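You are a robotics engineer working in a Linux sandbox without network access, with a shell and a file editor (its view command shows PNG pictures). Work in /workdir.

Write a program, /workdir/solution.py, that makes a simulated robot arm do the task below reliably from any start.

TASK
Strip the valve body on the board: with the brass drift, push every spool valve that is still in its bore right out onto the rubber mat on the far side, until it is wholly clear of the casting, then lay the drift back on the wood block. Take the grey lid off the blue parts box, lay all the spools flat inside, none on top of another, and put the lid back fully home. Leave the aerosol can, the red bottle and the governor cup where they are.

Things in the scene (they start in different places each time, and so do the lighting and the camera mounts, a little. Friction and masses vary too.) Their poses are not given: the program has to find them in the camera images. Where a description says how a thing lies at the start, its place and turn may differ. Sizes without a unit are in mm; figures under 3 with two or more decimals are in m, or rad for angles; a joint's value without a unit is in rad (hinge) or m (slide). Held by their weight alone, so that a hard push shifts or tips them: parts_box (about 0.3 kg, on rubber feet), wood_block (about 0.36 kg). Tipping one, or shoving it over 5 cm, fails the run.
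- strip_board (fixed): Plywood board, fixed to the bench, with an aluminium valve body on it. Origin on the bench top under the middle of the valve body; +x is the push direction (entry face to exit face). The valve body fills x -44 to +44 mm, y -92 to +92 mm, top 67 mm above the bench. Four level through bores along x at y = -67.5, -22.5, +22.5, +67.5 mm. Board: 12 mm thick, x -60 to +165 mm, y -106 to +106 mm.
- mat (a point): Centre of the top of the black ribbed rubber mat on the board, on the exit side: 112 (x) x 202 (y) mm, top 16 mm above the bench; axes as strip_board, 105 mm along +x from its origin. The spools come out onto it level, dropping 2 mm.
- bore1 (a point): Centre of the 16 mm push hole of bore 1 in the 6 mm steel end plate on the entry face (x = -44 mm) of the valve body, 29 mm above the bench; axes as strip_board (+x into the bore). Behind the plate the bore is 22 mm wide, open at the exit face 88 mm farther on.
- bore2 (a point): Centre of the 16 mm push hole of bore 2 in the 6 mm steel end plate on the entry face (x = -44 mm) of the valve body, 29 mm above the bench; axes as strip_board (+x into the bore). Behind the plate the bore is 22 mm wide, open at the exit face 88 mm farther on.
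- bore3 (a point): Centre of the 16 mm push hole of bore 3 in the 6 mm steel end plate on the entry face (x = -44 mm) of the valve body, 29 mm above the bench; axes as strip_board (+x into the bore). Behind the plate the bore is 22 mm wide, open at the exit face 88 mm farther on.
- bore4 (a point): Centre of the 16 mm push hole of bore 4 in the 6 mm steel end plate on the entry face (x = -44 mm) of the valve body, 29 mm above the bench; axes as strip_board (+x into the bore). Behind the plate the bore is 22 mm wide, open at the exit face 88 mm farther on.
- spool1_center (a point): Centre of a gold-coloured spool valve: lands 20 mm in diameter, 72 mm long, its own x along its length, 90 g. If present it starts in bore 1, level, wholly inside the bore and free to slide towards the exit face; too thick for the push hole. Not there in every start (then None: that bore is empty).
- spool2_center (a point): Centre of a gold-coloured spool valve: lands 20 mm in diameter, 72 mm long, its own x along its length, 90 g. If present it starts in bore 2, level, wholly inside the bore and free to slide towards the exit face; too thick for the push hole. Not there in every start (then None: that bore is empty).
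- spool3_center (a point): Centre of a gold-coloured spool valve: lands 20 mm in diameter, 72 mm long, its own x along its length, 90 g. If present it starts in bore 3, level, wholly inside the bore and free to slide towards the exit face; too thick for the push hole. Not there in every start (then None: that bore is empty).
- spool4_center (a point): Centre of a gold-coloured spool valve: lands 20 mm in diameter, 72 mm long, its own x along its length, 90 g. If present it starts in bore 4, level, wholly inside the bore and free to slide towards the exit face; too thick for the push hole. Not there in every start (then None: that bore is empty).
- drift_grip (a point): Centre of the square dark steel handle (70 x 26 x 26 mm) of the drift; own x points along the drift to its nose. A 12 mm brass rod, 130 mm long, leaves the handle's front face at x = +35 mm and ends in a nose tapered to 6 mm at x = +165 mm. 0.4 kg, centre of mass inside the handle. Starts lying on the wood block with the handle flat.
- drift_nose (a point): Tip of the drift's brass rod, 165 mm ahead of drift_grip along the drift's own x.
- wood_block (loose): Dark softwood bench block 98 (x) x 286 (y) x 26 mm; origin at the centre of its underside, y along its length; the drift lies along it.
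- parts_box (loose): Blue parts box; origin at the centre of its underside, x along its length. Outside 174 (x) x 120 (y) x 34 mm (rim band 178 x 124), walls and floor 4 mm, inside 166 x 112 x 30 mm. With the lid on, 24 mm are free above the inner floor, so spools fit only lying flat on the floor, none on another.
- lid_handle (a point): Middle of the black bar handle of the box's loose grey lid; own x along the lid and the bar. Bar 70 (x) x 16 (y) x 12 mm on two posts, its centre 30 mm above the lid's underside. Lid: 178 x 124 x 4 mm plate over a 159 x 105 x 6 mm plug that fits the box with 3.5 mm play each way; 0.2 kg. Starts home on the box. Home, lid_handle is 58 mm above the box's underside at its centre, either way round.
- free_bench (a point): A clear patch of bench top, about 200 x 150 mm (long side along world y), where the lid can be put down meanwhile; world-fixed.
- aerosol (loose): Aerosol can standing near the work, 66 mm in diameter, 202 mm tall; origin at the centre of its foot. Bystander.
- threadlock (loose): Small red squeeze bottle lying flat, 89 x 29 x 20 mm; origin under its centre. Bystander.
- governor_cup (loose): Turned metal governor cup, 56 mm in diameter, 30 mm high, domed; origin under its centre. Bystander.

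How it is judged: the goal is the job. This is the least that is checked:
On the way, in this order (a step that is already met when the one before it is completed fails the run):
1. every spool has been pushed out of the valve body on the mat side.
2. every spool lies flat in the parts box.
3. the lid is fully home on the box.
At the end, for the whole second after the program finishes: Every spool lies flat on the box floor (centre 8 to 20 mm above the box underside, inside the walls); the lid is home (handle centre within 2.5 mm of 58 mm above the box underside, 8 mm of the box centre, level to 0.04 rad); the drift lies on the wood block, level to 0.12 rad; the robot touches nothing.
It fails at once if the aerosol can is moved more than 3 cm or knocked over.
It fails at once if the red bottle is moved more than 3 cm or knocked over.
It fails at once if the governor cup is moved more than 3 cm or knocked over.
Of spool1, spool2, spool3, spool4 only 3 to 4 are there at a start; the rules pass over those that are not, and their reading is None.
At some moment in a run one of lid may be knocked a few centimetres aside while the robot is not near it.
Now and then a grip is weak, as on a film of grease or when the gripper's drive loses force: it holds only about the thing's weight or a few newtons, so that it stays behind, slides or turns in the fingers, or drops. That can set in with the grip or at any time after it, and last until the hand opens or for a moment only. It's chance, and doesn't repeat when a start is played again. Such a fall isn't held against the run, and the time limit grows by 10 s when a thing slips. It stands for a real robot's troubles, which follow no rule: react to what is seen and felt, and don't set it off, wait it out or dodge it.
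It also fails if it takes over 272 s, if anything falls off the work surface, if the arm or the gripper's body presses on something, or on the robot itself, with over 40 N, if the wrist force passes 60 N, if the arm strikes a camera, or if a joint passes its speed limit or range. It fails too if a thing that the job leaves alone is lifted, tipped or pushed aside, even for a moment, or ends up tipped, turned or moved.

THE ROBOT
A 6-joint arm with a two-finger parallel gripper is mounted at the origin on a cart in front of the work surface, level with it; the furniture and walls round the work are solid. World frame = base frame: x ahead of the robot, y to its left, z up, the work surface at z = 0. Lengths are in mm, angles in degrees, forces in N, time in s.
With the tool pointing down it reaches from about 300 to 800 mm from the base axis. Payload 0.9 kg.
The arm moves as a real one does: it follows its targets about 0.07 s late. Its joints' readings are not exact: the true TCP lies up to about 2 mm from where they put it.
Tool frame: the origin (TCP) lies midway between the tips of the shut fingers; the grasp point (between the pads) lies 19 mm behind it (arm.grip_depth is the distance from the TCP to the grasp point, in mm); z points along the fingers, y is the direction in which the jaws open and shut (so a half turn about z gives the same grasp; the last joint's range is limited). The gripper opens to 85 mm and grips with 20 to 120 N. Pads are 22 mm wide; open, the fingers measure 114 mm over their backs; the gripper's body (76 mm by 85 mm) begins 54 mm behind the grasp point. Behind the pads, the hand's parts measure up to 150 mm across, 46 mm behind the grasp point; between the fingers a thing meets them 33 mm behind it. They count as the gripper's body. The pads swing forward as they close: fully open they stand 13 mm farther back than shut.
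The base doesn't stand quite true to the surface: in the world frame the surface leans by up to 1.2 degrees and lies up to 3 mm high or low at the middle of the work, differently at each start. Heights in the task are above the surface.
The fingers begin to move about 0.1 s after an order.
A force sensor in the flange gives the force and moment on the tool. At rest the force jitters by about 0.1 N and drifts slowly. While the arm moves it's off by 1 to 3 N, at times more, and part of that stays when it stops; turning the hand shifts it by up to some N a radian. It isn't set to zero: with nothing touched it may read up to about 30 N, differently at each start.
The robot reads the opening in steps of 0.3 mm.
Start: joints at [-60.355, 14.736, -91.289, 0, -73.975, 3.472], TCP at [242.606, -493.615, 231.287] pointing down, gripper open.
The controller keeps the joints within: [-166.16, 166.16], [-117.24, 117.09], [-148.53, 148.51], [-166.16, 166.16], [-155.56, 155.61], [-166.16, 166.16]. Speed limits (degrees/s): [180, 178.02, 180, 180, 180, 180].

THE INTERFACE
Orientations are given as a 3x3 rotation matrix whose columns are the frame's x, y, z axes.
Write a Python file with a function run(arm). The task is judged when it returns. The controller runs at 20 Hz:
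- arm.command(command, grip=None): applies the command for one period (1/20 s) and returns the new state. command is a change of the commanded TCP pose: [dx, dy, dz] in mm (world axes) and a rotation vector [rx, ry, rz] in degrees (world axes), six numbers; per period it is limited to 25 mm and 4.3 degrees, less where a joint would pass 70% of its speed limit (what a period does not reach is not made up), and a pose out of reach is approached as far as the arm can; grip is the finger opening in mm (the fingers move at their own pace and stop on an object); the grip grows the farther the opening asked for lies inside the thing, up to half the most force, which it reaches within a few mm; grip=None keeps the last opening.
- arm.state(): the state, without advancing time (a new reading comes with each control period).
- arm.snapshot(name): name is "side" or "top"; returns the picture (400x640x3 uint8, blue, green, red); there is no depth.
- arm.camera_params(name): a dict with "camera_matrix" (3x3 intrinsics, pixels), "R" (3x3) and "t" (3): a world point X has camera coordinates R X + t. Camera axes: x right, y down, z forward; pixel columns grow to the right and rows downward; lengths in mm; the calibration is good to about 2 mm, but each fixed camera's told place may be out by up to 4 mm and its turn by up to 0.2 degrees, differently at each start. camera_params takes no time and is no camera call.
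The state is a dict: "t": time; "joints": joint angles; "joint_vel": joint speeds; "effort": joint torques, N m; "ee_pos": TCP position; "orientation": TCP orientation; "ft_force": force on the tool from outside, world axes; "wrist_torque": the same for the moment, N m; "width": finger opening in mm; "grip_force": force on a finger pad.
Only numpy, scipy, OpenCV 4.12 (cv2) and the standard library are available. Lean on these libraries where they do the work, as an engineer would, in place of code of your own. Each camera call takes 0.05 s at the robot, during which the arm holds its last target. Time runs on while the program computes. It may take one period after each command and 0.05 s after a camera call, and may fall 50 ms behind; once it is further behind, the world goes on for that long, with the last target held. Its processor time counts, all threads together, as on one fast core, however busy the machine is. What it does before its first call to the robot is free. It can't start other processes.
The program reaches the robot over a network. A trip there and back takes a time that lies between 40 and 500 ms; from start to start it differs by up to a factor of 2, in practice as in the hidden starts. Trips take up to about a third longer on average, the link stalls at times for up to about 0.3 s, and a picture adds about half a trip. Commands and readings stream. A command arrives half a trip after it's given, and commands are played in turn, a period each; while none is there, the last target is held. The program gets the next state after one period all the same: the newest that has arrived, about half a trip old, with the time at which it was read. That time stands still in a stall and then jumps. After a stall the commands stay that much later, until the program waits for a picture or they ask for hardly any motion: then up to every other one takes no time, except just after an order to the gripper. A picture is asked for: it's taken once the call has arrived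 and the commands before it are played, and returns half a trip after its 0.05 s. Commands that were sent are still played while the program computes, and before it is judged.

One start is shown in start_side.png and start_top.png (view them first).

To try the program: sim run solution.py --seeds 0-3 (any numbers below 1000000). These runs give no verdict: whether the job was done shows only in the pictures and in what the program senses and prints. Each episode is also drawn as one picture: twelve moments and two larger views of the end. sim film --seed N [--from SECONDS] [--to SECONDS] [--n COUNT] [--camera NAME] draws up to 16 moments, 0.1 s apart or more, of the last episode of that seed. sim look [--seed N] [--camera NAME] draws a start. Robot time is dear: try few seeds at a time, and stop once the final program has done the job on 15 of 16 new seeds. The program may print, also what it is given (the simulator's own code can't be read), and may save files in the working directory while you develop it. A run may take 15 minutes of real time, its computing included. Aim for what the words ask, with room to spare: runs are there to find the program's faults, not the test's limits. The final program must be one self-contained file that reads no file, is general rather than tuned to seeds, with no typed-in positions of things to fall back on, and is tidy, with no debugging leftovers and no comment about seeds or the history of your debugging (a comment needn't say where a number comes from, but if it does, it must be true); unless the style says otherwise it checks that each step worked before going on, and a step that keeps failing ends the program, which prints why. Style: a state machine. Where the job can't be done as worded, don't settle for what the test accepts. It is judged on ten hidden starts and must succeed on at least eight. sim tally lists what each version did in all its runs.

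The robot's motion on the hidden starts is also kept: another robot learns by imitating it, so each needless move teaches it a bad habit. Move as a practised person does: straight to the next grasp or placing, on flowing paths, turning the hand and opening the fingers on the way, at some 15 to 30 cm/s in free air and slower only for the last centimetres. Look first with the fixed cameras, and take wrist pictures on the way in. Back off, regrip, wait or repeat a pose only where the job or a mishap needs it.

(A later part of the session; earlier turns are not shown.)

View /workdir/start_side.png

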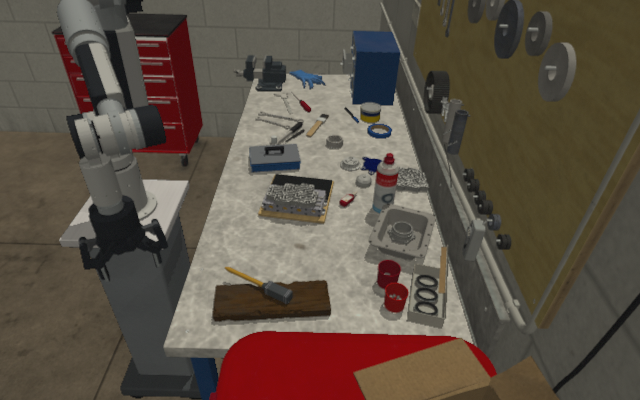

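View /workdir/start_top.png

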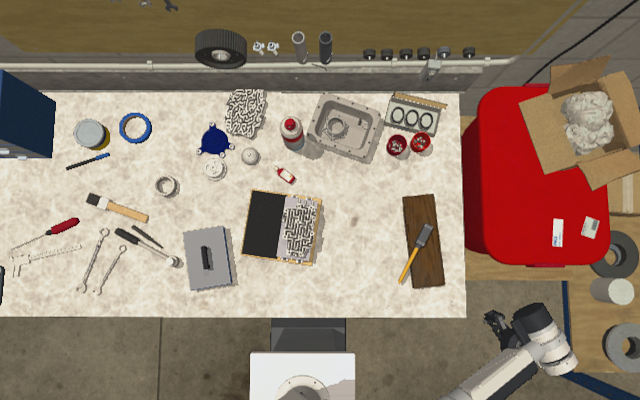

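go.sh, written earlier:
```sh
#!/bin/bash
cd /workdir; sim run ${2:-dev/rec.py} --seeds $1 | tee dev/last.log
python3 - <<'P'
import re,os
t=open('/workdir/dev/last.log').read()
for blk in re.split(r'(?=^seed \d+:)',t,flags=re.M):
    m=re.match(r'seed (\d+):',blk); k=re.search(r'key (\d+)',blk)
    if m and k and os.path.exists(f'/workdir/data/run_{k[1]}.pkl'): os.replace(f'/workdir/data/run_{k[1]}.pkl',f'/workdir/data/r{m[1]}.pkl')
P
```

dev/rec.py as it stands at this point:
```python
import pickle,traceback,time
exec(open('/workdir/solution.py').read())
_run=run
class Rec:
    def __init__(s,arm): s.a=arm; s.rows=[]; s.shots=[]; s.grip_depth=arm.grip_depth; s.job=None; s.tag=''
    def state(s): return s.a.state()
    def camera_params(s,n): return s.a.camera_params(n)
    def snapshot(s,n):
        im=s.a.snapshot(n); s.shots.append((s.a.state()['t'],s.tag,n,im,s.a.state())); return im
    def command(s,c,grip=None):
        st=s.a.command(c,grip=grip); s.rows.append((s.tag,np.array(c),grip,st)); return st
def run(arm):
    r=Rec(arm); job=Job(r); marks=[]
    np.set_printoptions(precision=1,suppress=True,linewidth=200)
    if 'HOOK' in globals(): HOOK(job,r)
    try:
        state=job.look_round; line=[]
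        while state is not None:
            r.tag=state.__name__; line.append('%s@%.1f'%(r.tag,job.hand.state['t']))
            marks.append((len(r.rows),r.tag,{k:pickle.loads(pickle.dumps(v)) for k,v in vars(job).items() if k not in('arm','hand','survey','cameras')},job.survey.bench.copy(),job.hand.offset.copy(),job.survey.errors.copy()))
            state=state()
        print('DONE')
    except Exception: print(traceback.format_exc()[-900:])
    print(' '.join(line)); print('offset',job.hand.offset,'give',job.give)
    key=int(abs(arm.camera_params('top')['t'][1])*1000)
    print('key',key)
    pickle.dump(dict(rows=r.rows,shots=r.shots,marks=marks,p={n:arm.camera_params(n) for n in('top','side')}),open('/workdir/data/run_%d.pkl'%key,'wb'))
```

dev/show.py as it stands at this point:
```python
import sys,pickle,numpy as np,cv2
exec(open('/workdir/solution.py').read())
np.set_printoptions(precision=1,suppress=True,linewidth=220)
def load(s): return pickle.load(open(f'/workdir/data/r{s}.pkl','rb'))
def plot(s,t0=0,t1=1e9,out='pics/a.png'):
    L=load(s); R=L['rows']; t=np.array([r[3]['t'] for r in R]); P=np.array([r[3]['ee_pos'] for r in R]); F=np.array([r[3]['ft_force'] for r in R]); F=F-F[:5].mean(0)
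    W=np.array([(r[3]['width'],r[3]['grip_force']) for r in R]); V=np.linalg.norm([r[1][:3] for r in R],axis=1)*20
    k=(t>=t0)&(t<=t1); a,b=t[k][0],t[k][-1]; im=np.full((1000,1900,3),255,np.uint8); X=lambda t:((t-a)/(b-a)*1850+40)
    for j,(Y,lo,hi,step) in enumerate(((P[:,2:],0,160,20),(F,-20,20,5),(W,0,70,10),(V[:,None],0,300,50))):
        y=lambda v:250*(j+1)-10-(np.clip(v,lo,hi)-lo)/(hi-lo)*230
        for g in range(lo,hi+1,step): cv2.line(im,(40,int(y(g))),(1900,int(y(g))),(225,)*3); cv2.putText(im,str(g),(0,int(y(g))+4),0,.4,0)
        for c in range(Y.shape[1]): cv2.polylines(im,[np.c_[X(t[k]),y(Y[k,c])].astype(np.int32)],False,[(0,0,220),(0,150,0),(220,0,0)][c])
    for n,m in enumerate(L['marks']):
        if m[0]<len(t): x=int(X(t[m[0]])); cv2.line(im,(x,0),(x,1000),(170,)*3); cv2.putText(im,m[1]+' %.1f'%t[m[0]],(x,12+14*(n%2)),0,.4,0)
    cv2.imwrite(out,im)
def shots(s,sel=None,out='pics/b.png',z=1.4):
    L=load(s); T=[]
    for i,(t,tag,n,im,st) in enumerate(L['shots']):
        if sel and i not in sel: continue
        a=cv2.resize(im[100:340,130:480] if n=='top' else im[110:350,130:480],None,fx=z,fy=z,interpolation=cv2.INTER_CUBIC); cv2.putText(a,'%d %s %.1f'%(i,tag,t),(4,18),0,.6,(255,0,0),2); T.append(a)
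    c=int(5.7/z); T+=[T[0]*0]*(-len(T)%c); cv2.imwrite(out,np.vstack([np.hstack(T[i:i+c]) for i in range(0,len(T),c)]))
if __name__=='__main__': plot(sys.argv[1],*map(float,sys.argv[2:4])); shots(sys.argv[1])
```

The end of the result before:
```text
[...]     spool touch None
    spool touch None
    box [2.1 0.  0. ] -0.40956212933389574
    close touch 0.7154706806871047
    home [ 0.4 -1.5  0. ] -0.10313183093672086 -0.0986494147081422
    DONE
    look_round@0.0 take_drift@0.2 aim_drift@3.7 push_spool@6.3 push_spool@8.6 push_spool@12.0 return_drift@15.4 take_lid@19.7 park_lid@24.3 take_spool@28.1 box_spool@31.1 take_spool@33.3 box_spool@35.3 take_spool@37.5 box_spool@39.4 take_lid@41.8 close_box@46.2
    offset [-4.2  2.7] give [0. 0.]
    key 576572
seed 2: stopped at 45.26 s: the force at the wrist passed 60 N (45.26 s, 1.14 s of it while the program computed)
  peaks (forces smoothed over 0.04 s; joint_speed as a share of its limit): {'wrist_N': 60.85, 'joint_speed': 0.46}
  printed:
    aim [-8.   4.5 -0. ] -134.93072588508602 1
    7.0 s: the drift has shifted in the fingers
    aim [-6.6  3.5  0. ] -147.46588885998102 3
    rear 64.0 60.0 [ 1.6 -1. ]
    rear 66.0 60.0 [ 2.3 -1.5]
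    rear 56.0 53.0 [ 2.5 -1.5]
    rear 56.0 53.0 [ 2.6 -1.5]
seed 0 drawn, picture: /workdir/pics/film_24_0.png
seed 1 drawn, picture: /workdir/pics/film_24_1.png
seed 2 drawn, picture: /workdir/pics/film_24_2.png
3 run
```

```bash
cd /workdir; sed -i 's/except Exception: print(traceback/except BaseException: print(traceback/' dev/rec.py; sim film --seed 0 --from 19 --to 30 --n 12; sim film --seed 2 --from 3 --to 45 --n 16
```

```bash
cd /workdir; ls -t pics | head -3; dev/go.sh 0; python3 dev/show.py 0
```

```text
picture: /workdir/pics/part_0_0.png
picture: /workdir/pics/part_1_2.png
```

```text
part_1_2.png
part_0_0.png
film_24_2.png
seed 0: ran (55.03 s, 1.34 s of it while the program computed)
  peaks (forces smoothed over 0.04 s; joint_speed as a share of its limit): {'wrist_N': 53.92, 'joint_speed': 0.45}
  printed:
    aim [ 0.  -2.8  0. ] -6.127955047650668 3
    rear 62.0 60.0 [ 0.  -0.2]
    rear 62.0 60.0 [ 0.  -0.3]
    rear 62.0 60.0 [ 0.  -0.4]
    park touch -0.38552667645726046
    box [-0.1  0.7  0. ] -0.15126191553448629
    spool touch None
    parked [0.3 4.8] -3.8829443276733637
    spool touch None
    spool touch 5.081862692979378
    box [ 0.7 -0.   0. ] 0.10813042939760738
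    close touch 0.8026999566251973
    home [3.4 1.  0. ] -0.22826130342401066 0.07994099604097675
    DONE
    look_round@0.0 take_drift@0.4 aim_drift@4.3 push_spool@6.5 push_spool@9.1 push_spool@12.7 return_drift@16.3 take_lid@20.2 park_lid@26.1 take_spool@30.5 box_spool@32.6 take_spool@35.2 box_spool@37.3 take_spool@39.6 box_spool@41.7 take_lid@44.0 close_box@47.6
    offset [ 0.4 -0.2] give [ 0.  -0.4]
    key 605595
seed 0 drawn, picture: /workdir/pics/film_25_0.png
1 run
```

View /workdir/pics/a.png

View /workdir/pics/b.png

View /workdir/pics/part_1_2.png

View /workdir/pics/part_0_0.png

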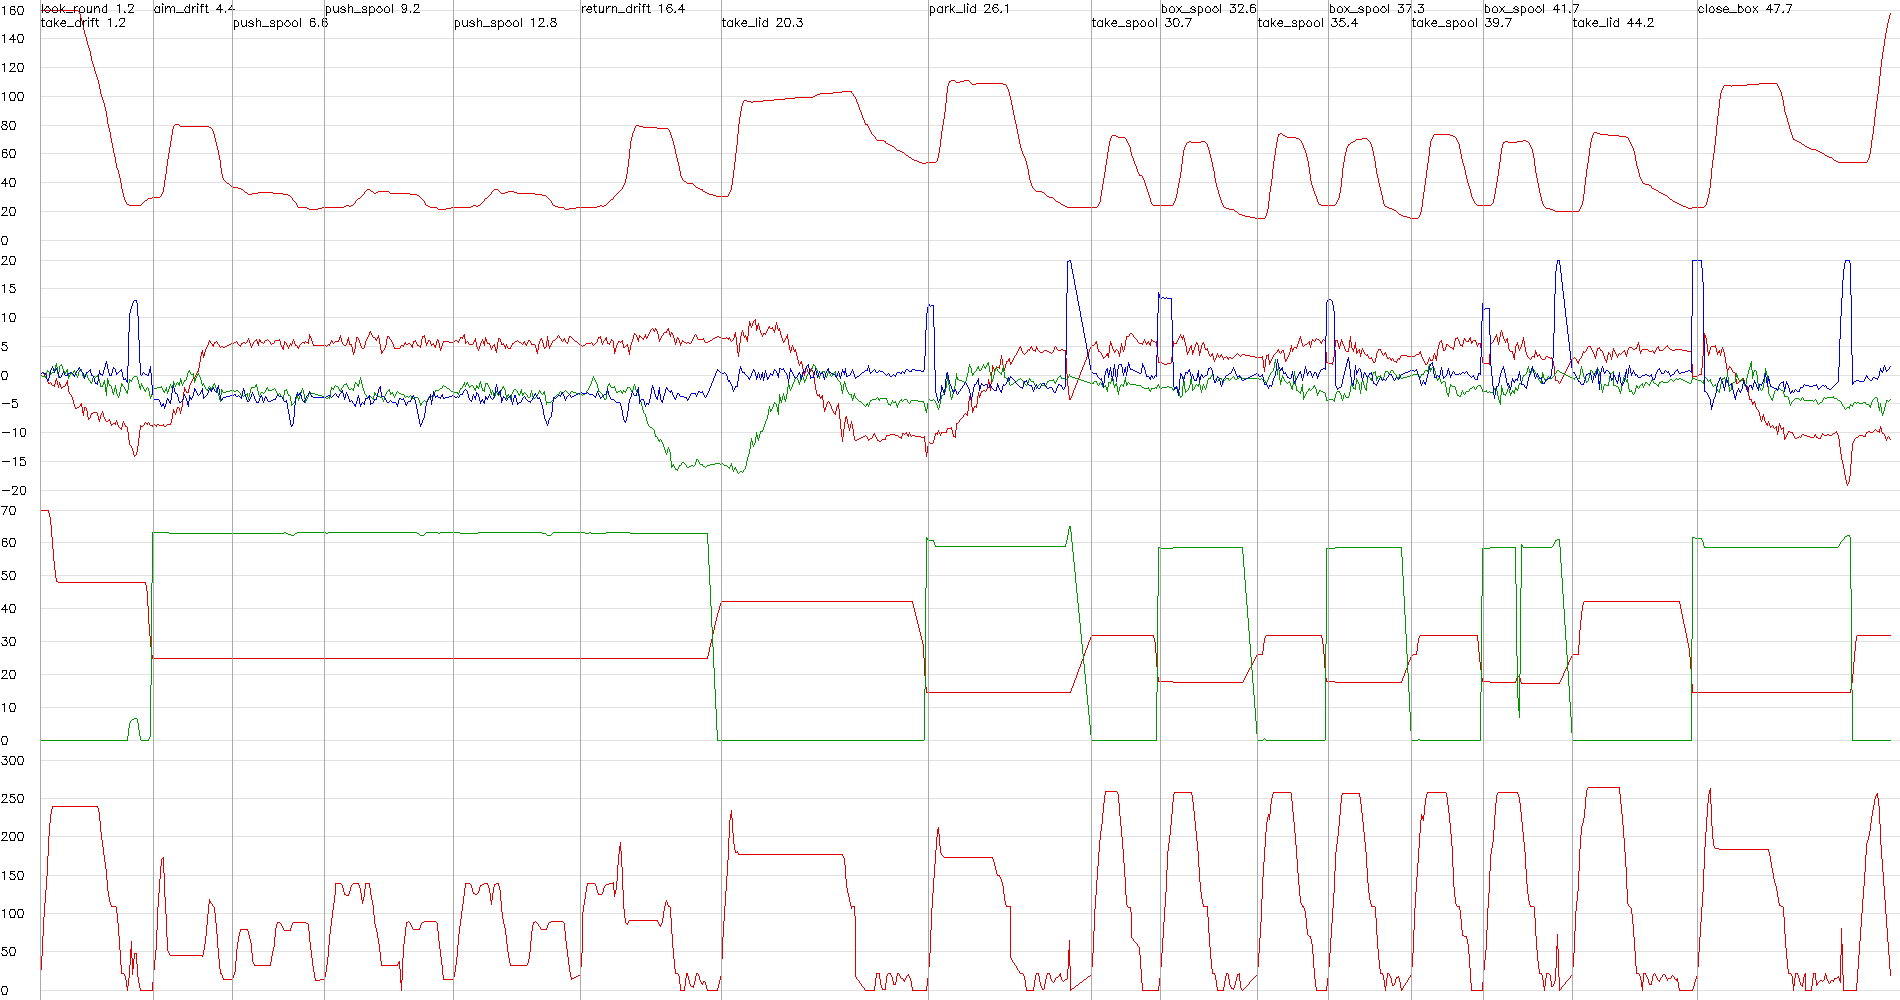

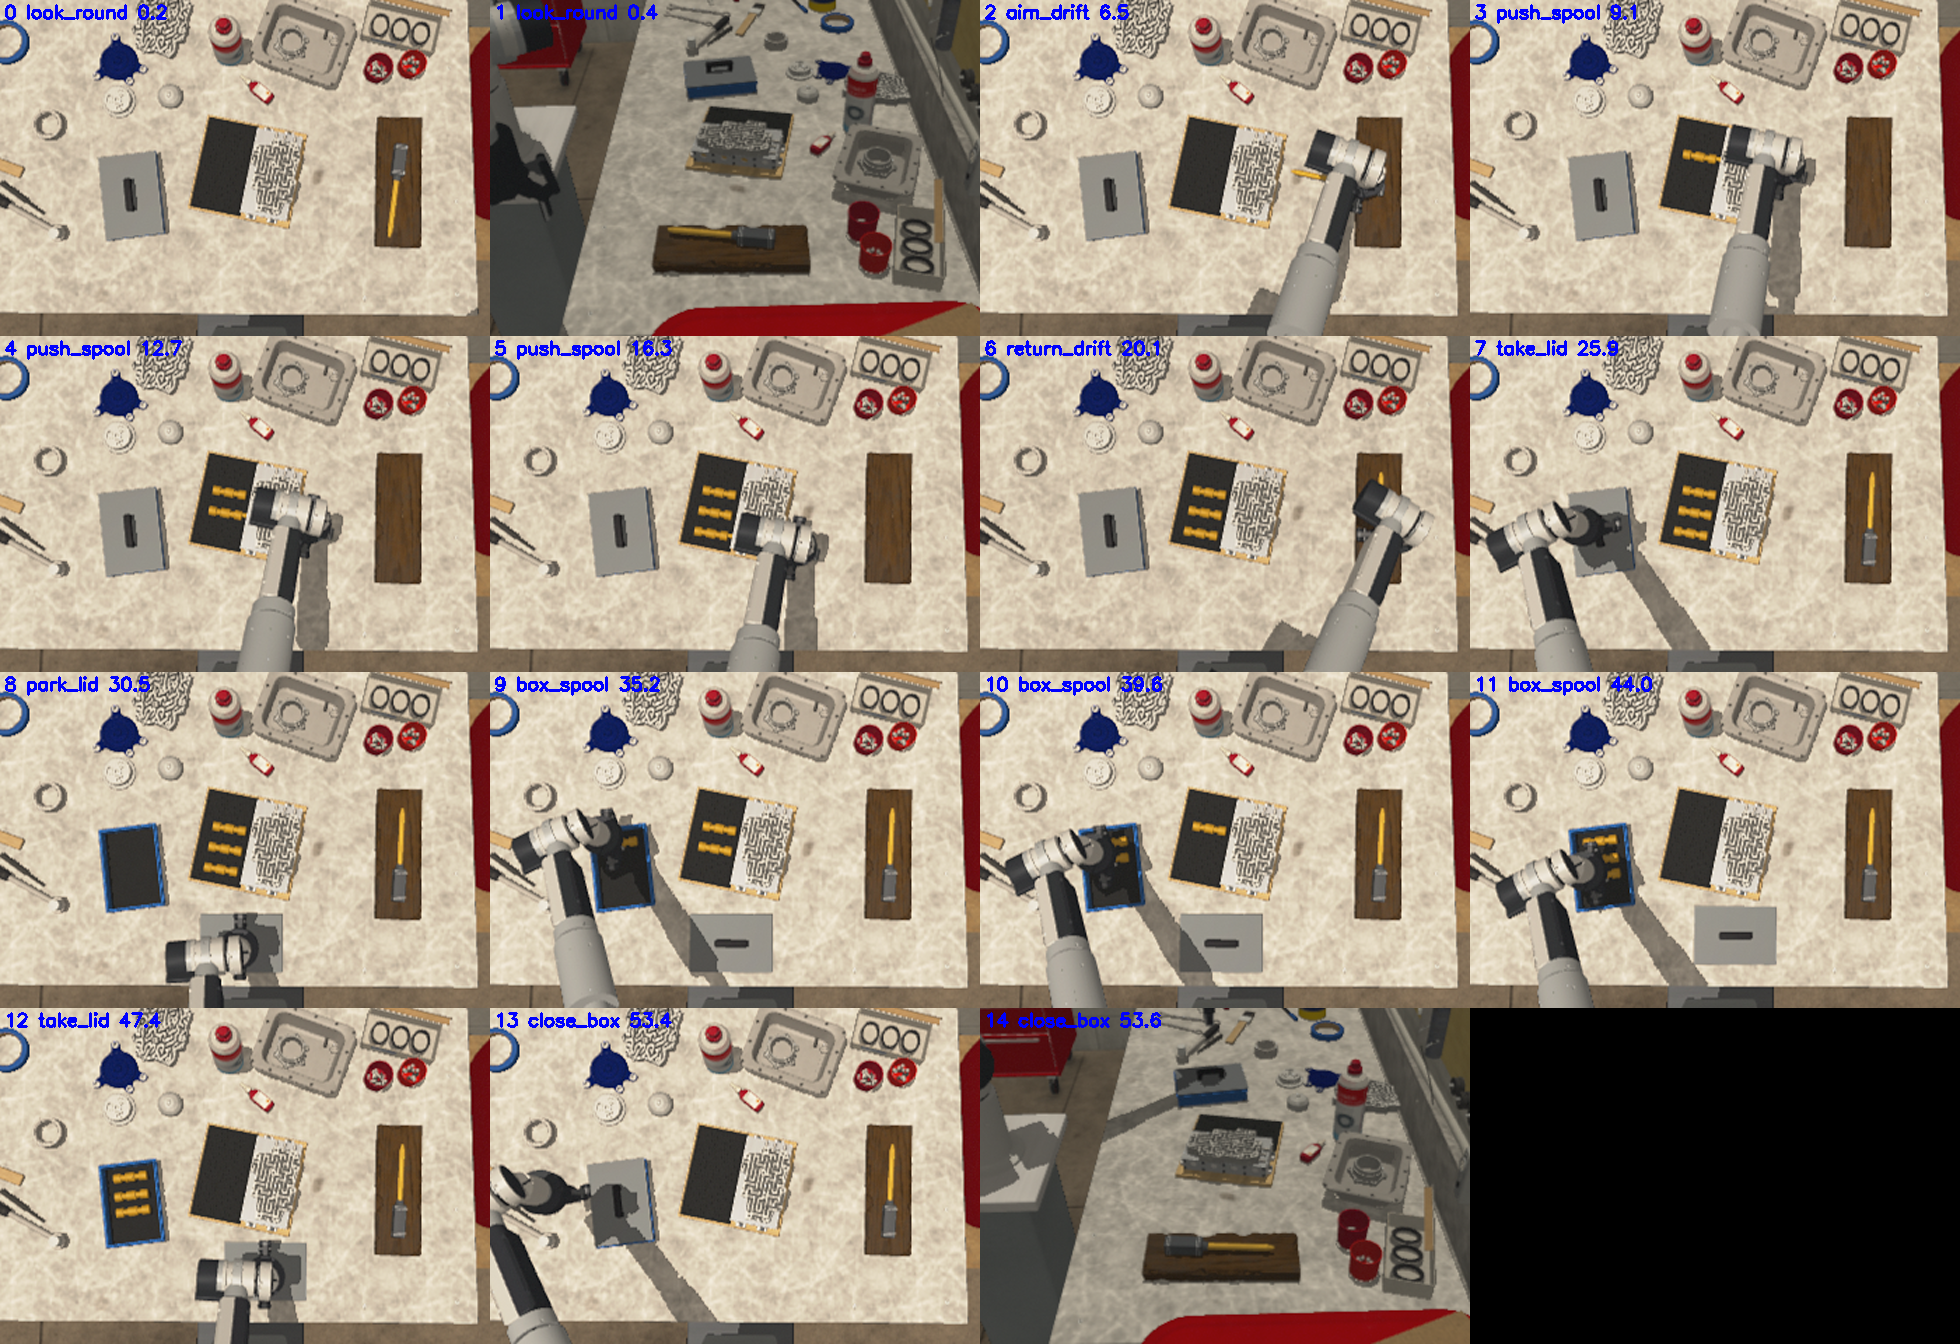

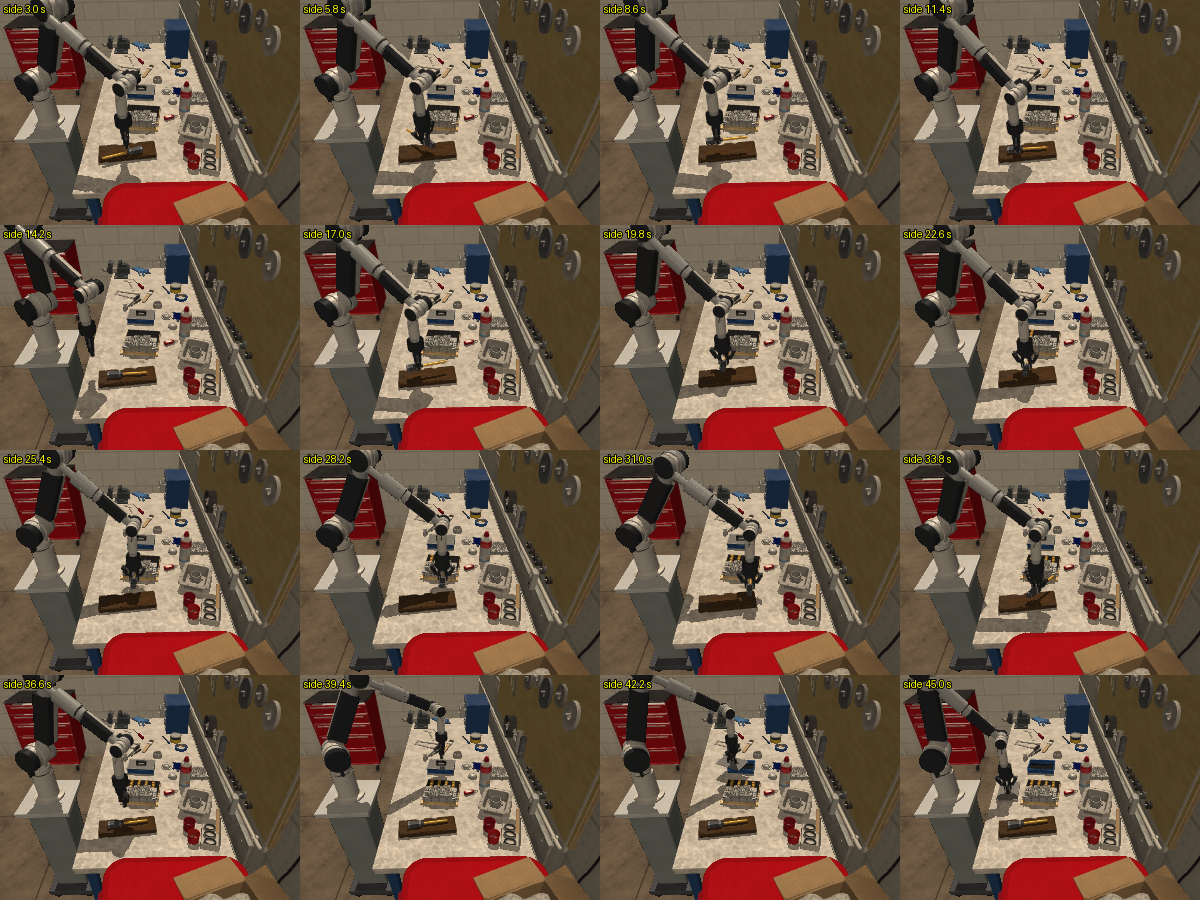

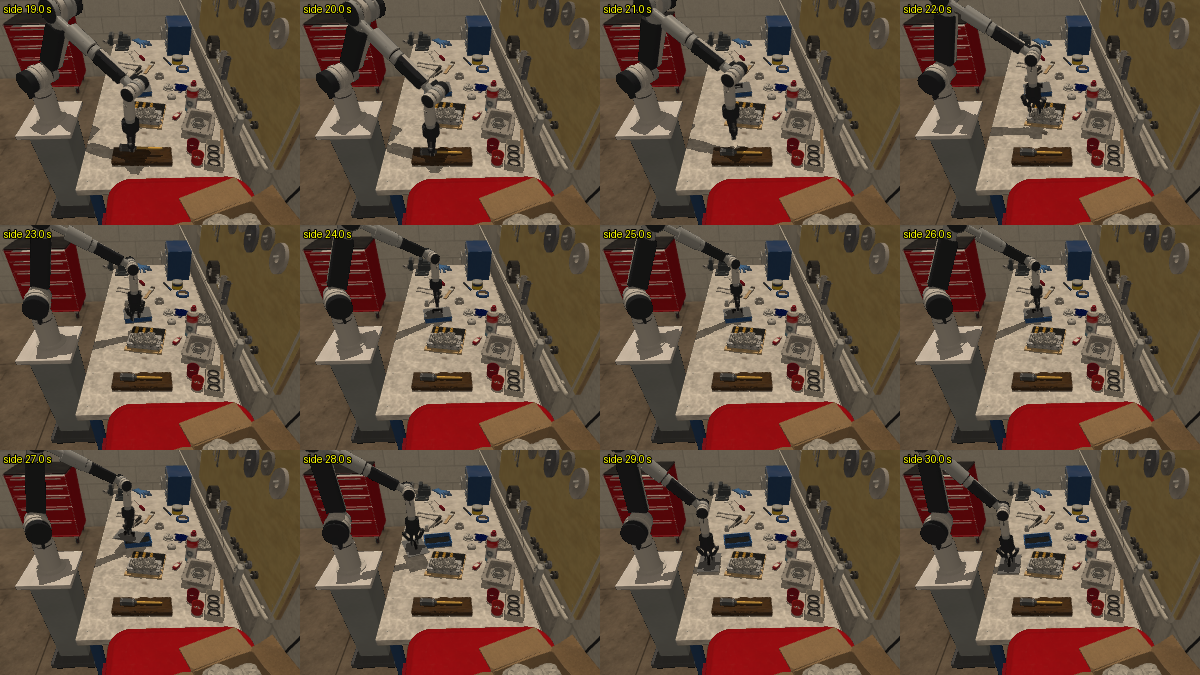

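```bash
cd /workdir; cat > dev/t_k.py <<'E'
exec(open('dev/show.py').read().split("if __name__")[0])
for s in (0,1):
    L=load(s); R=L['rows']; C=np.cumsum([r[1][:3] for r in R],0)+R[0][3]['ee_pos']; F=np.array([r[3]['ft_force'][2] for r in R]); F-=np.median(F)
    k=0
    while k<len(R):
        if F[k]>9:
            j=k
            while F[j]>6:j+=1
            P=np.array([r[3]['ee_pos'] for r in R[k:j]])
            print(s,R[k][0],'r %.0f'%np.hypot(*P[0,:2]),'peak %.0f'%F[k:j].max(),'pen %.1f'%(P[:,2].min()-C[k-6:j,2].min()),F[k-1:j+1][:10])
            k=j
        k+=1
E
python3 dev/t_k.py
```

```text
0 take_drift r 651 peak 14 pen 2.8 [-0.1 11.5 12.9 13.4 14.1 14.  13.4  1.2]
0 take_lid r 566 peak 14 pen 0.1 [ 2.1 11.4 13.6 12.9 13.1 13.2 -1.8]
0 park_lid r 348 peak 47 pen 2.9 [-0.9 20.8 46.6 46.6  1.5]
0 take_spool r 508 peak 15 pen -0.4 [ 0.8 15.4 14.2 14.5 14.4 14.6 14.4 14.5 14.5 -0.4]
0 take_spool r 551 peak 14 pen -0.2 [ 2.  13.6 14.2 14.2 13.9 11.6 -0.5]
0 take_spool r 595 peak 14 pen 0.1 [ 1.2 13.6 12.5 12.8 12.6 12.7  3.4]
0 box_spool r 549 peak 24 pen 3.2 [ 5.1 18.6 23.3 23.8  1.5]
0 take_lid r 367 peak 29 pen 0.2 [ 1.6 28.5 28.6 28.7 28.8 16.  -1.8]
0 close_box r 565 peak 29 pen 3.6 [ 0.   9.8 12.9 19.1 26.1 28.7 25.2 20.1 -0.5]
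1 take_drift r 591 peak 18 pen 2.2 [ 7.3 17.4 18.1 17.2 17.5 11.2  1.2]
1 take_lid r 496 peak 13 pen 0.3 [ 1.5 12.9 12.7 13.2 13.2 -3. ]
1 park_lid r 467 peak 37 pen 3.1 [ 4.9 36.8 36.9  1.1]
1 take_spool r 490 peak 15 pen 0.2 [ 3.1 12.7 14.5 14.9 14.8  4.5]
1 take_spool r 536 peak 15 pen 0.3 [ 3.2 15.  14.3 14.2 13.9 -0. ]
1 take_spool r 581 peak 14 pen 0.4 [ 2.3 13.8 12.2 12.2 12.4 -0.3]
1 take_lid r 458 peak 19 pen 0.5 [ 2.6 18.8 19.4 19.3 15.7 -2.3]
1 close_box r 497 peak 34 pen 3.5 [-0.4 24.4 26.9 33.8 32.5 24.5  1.3]
```

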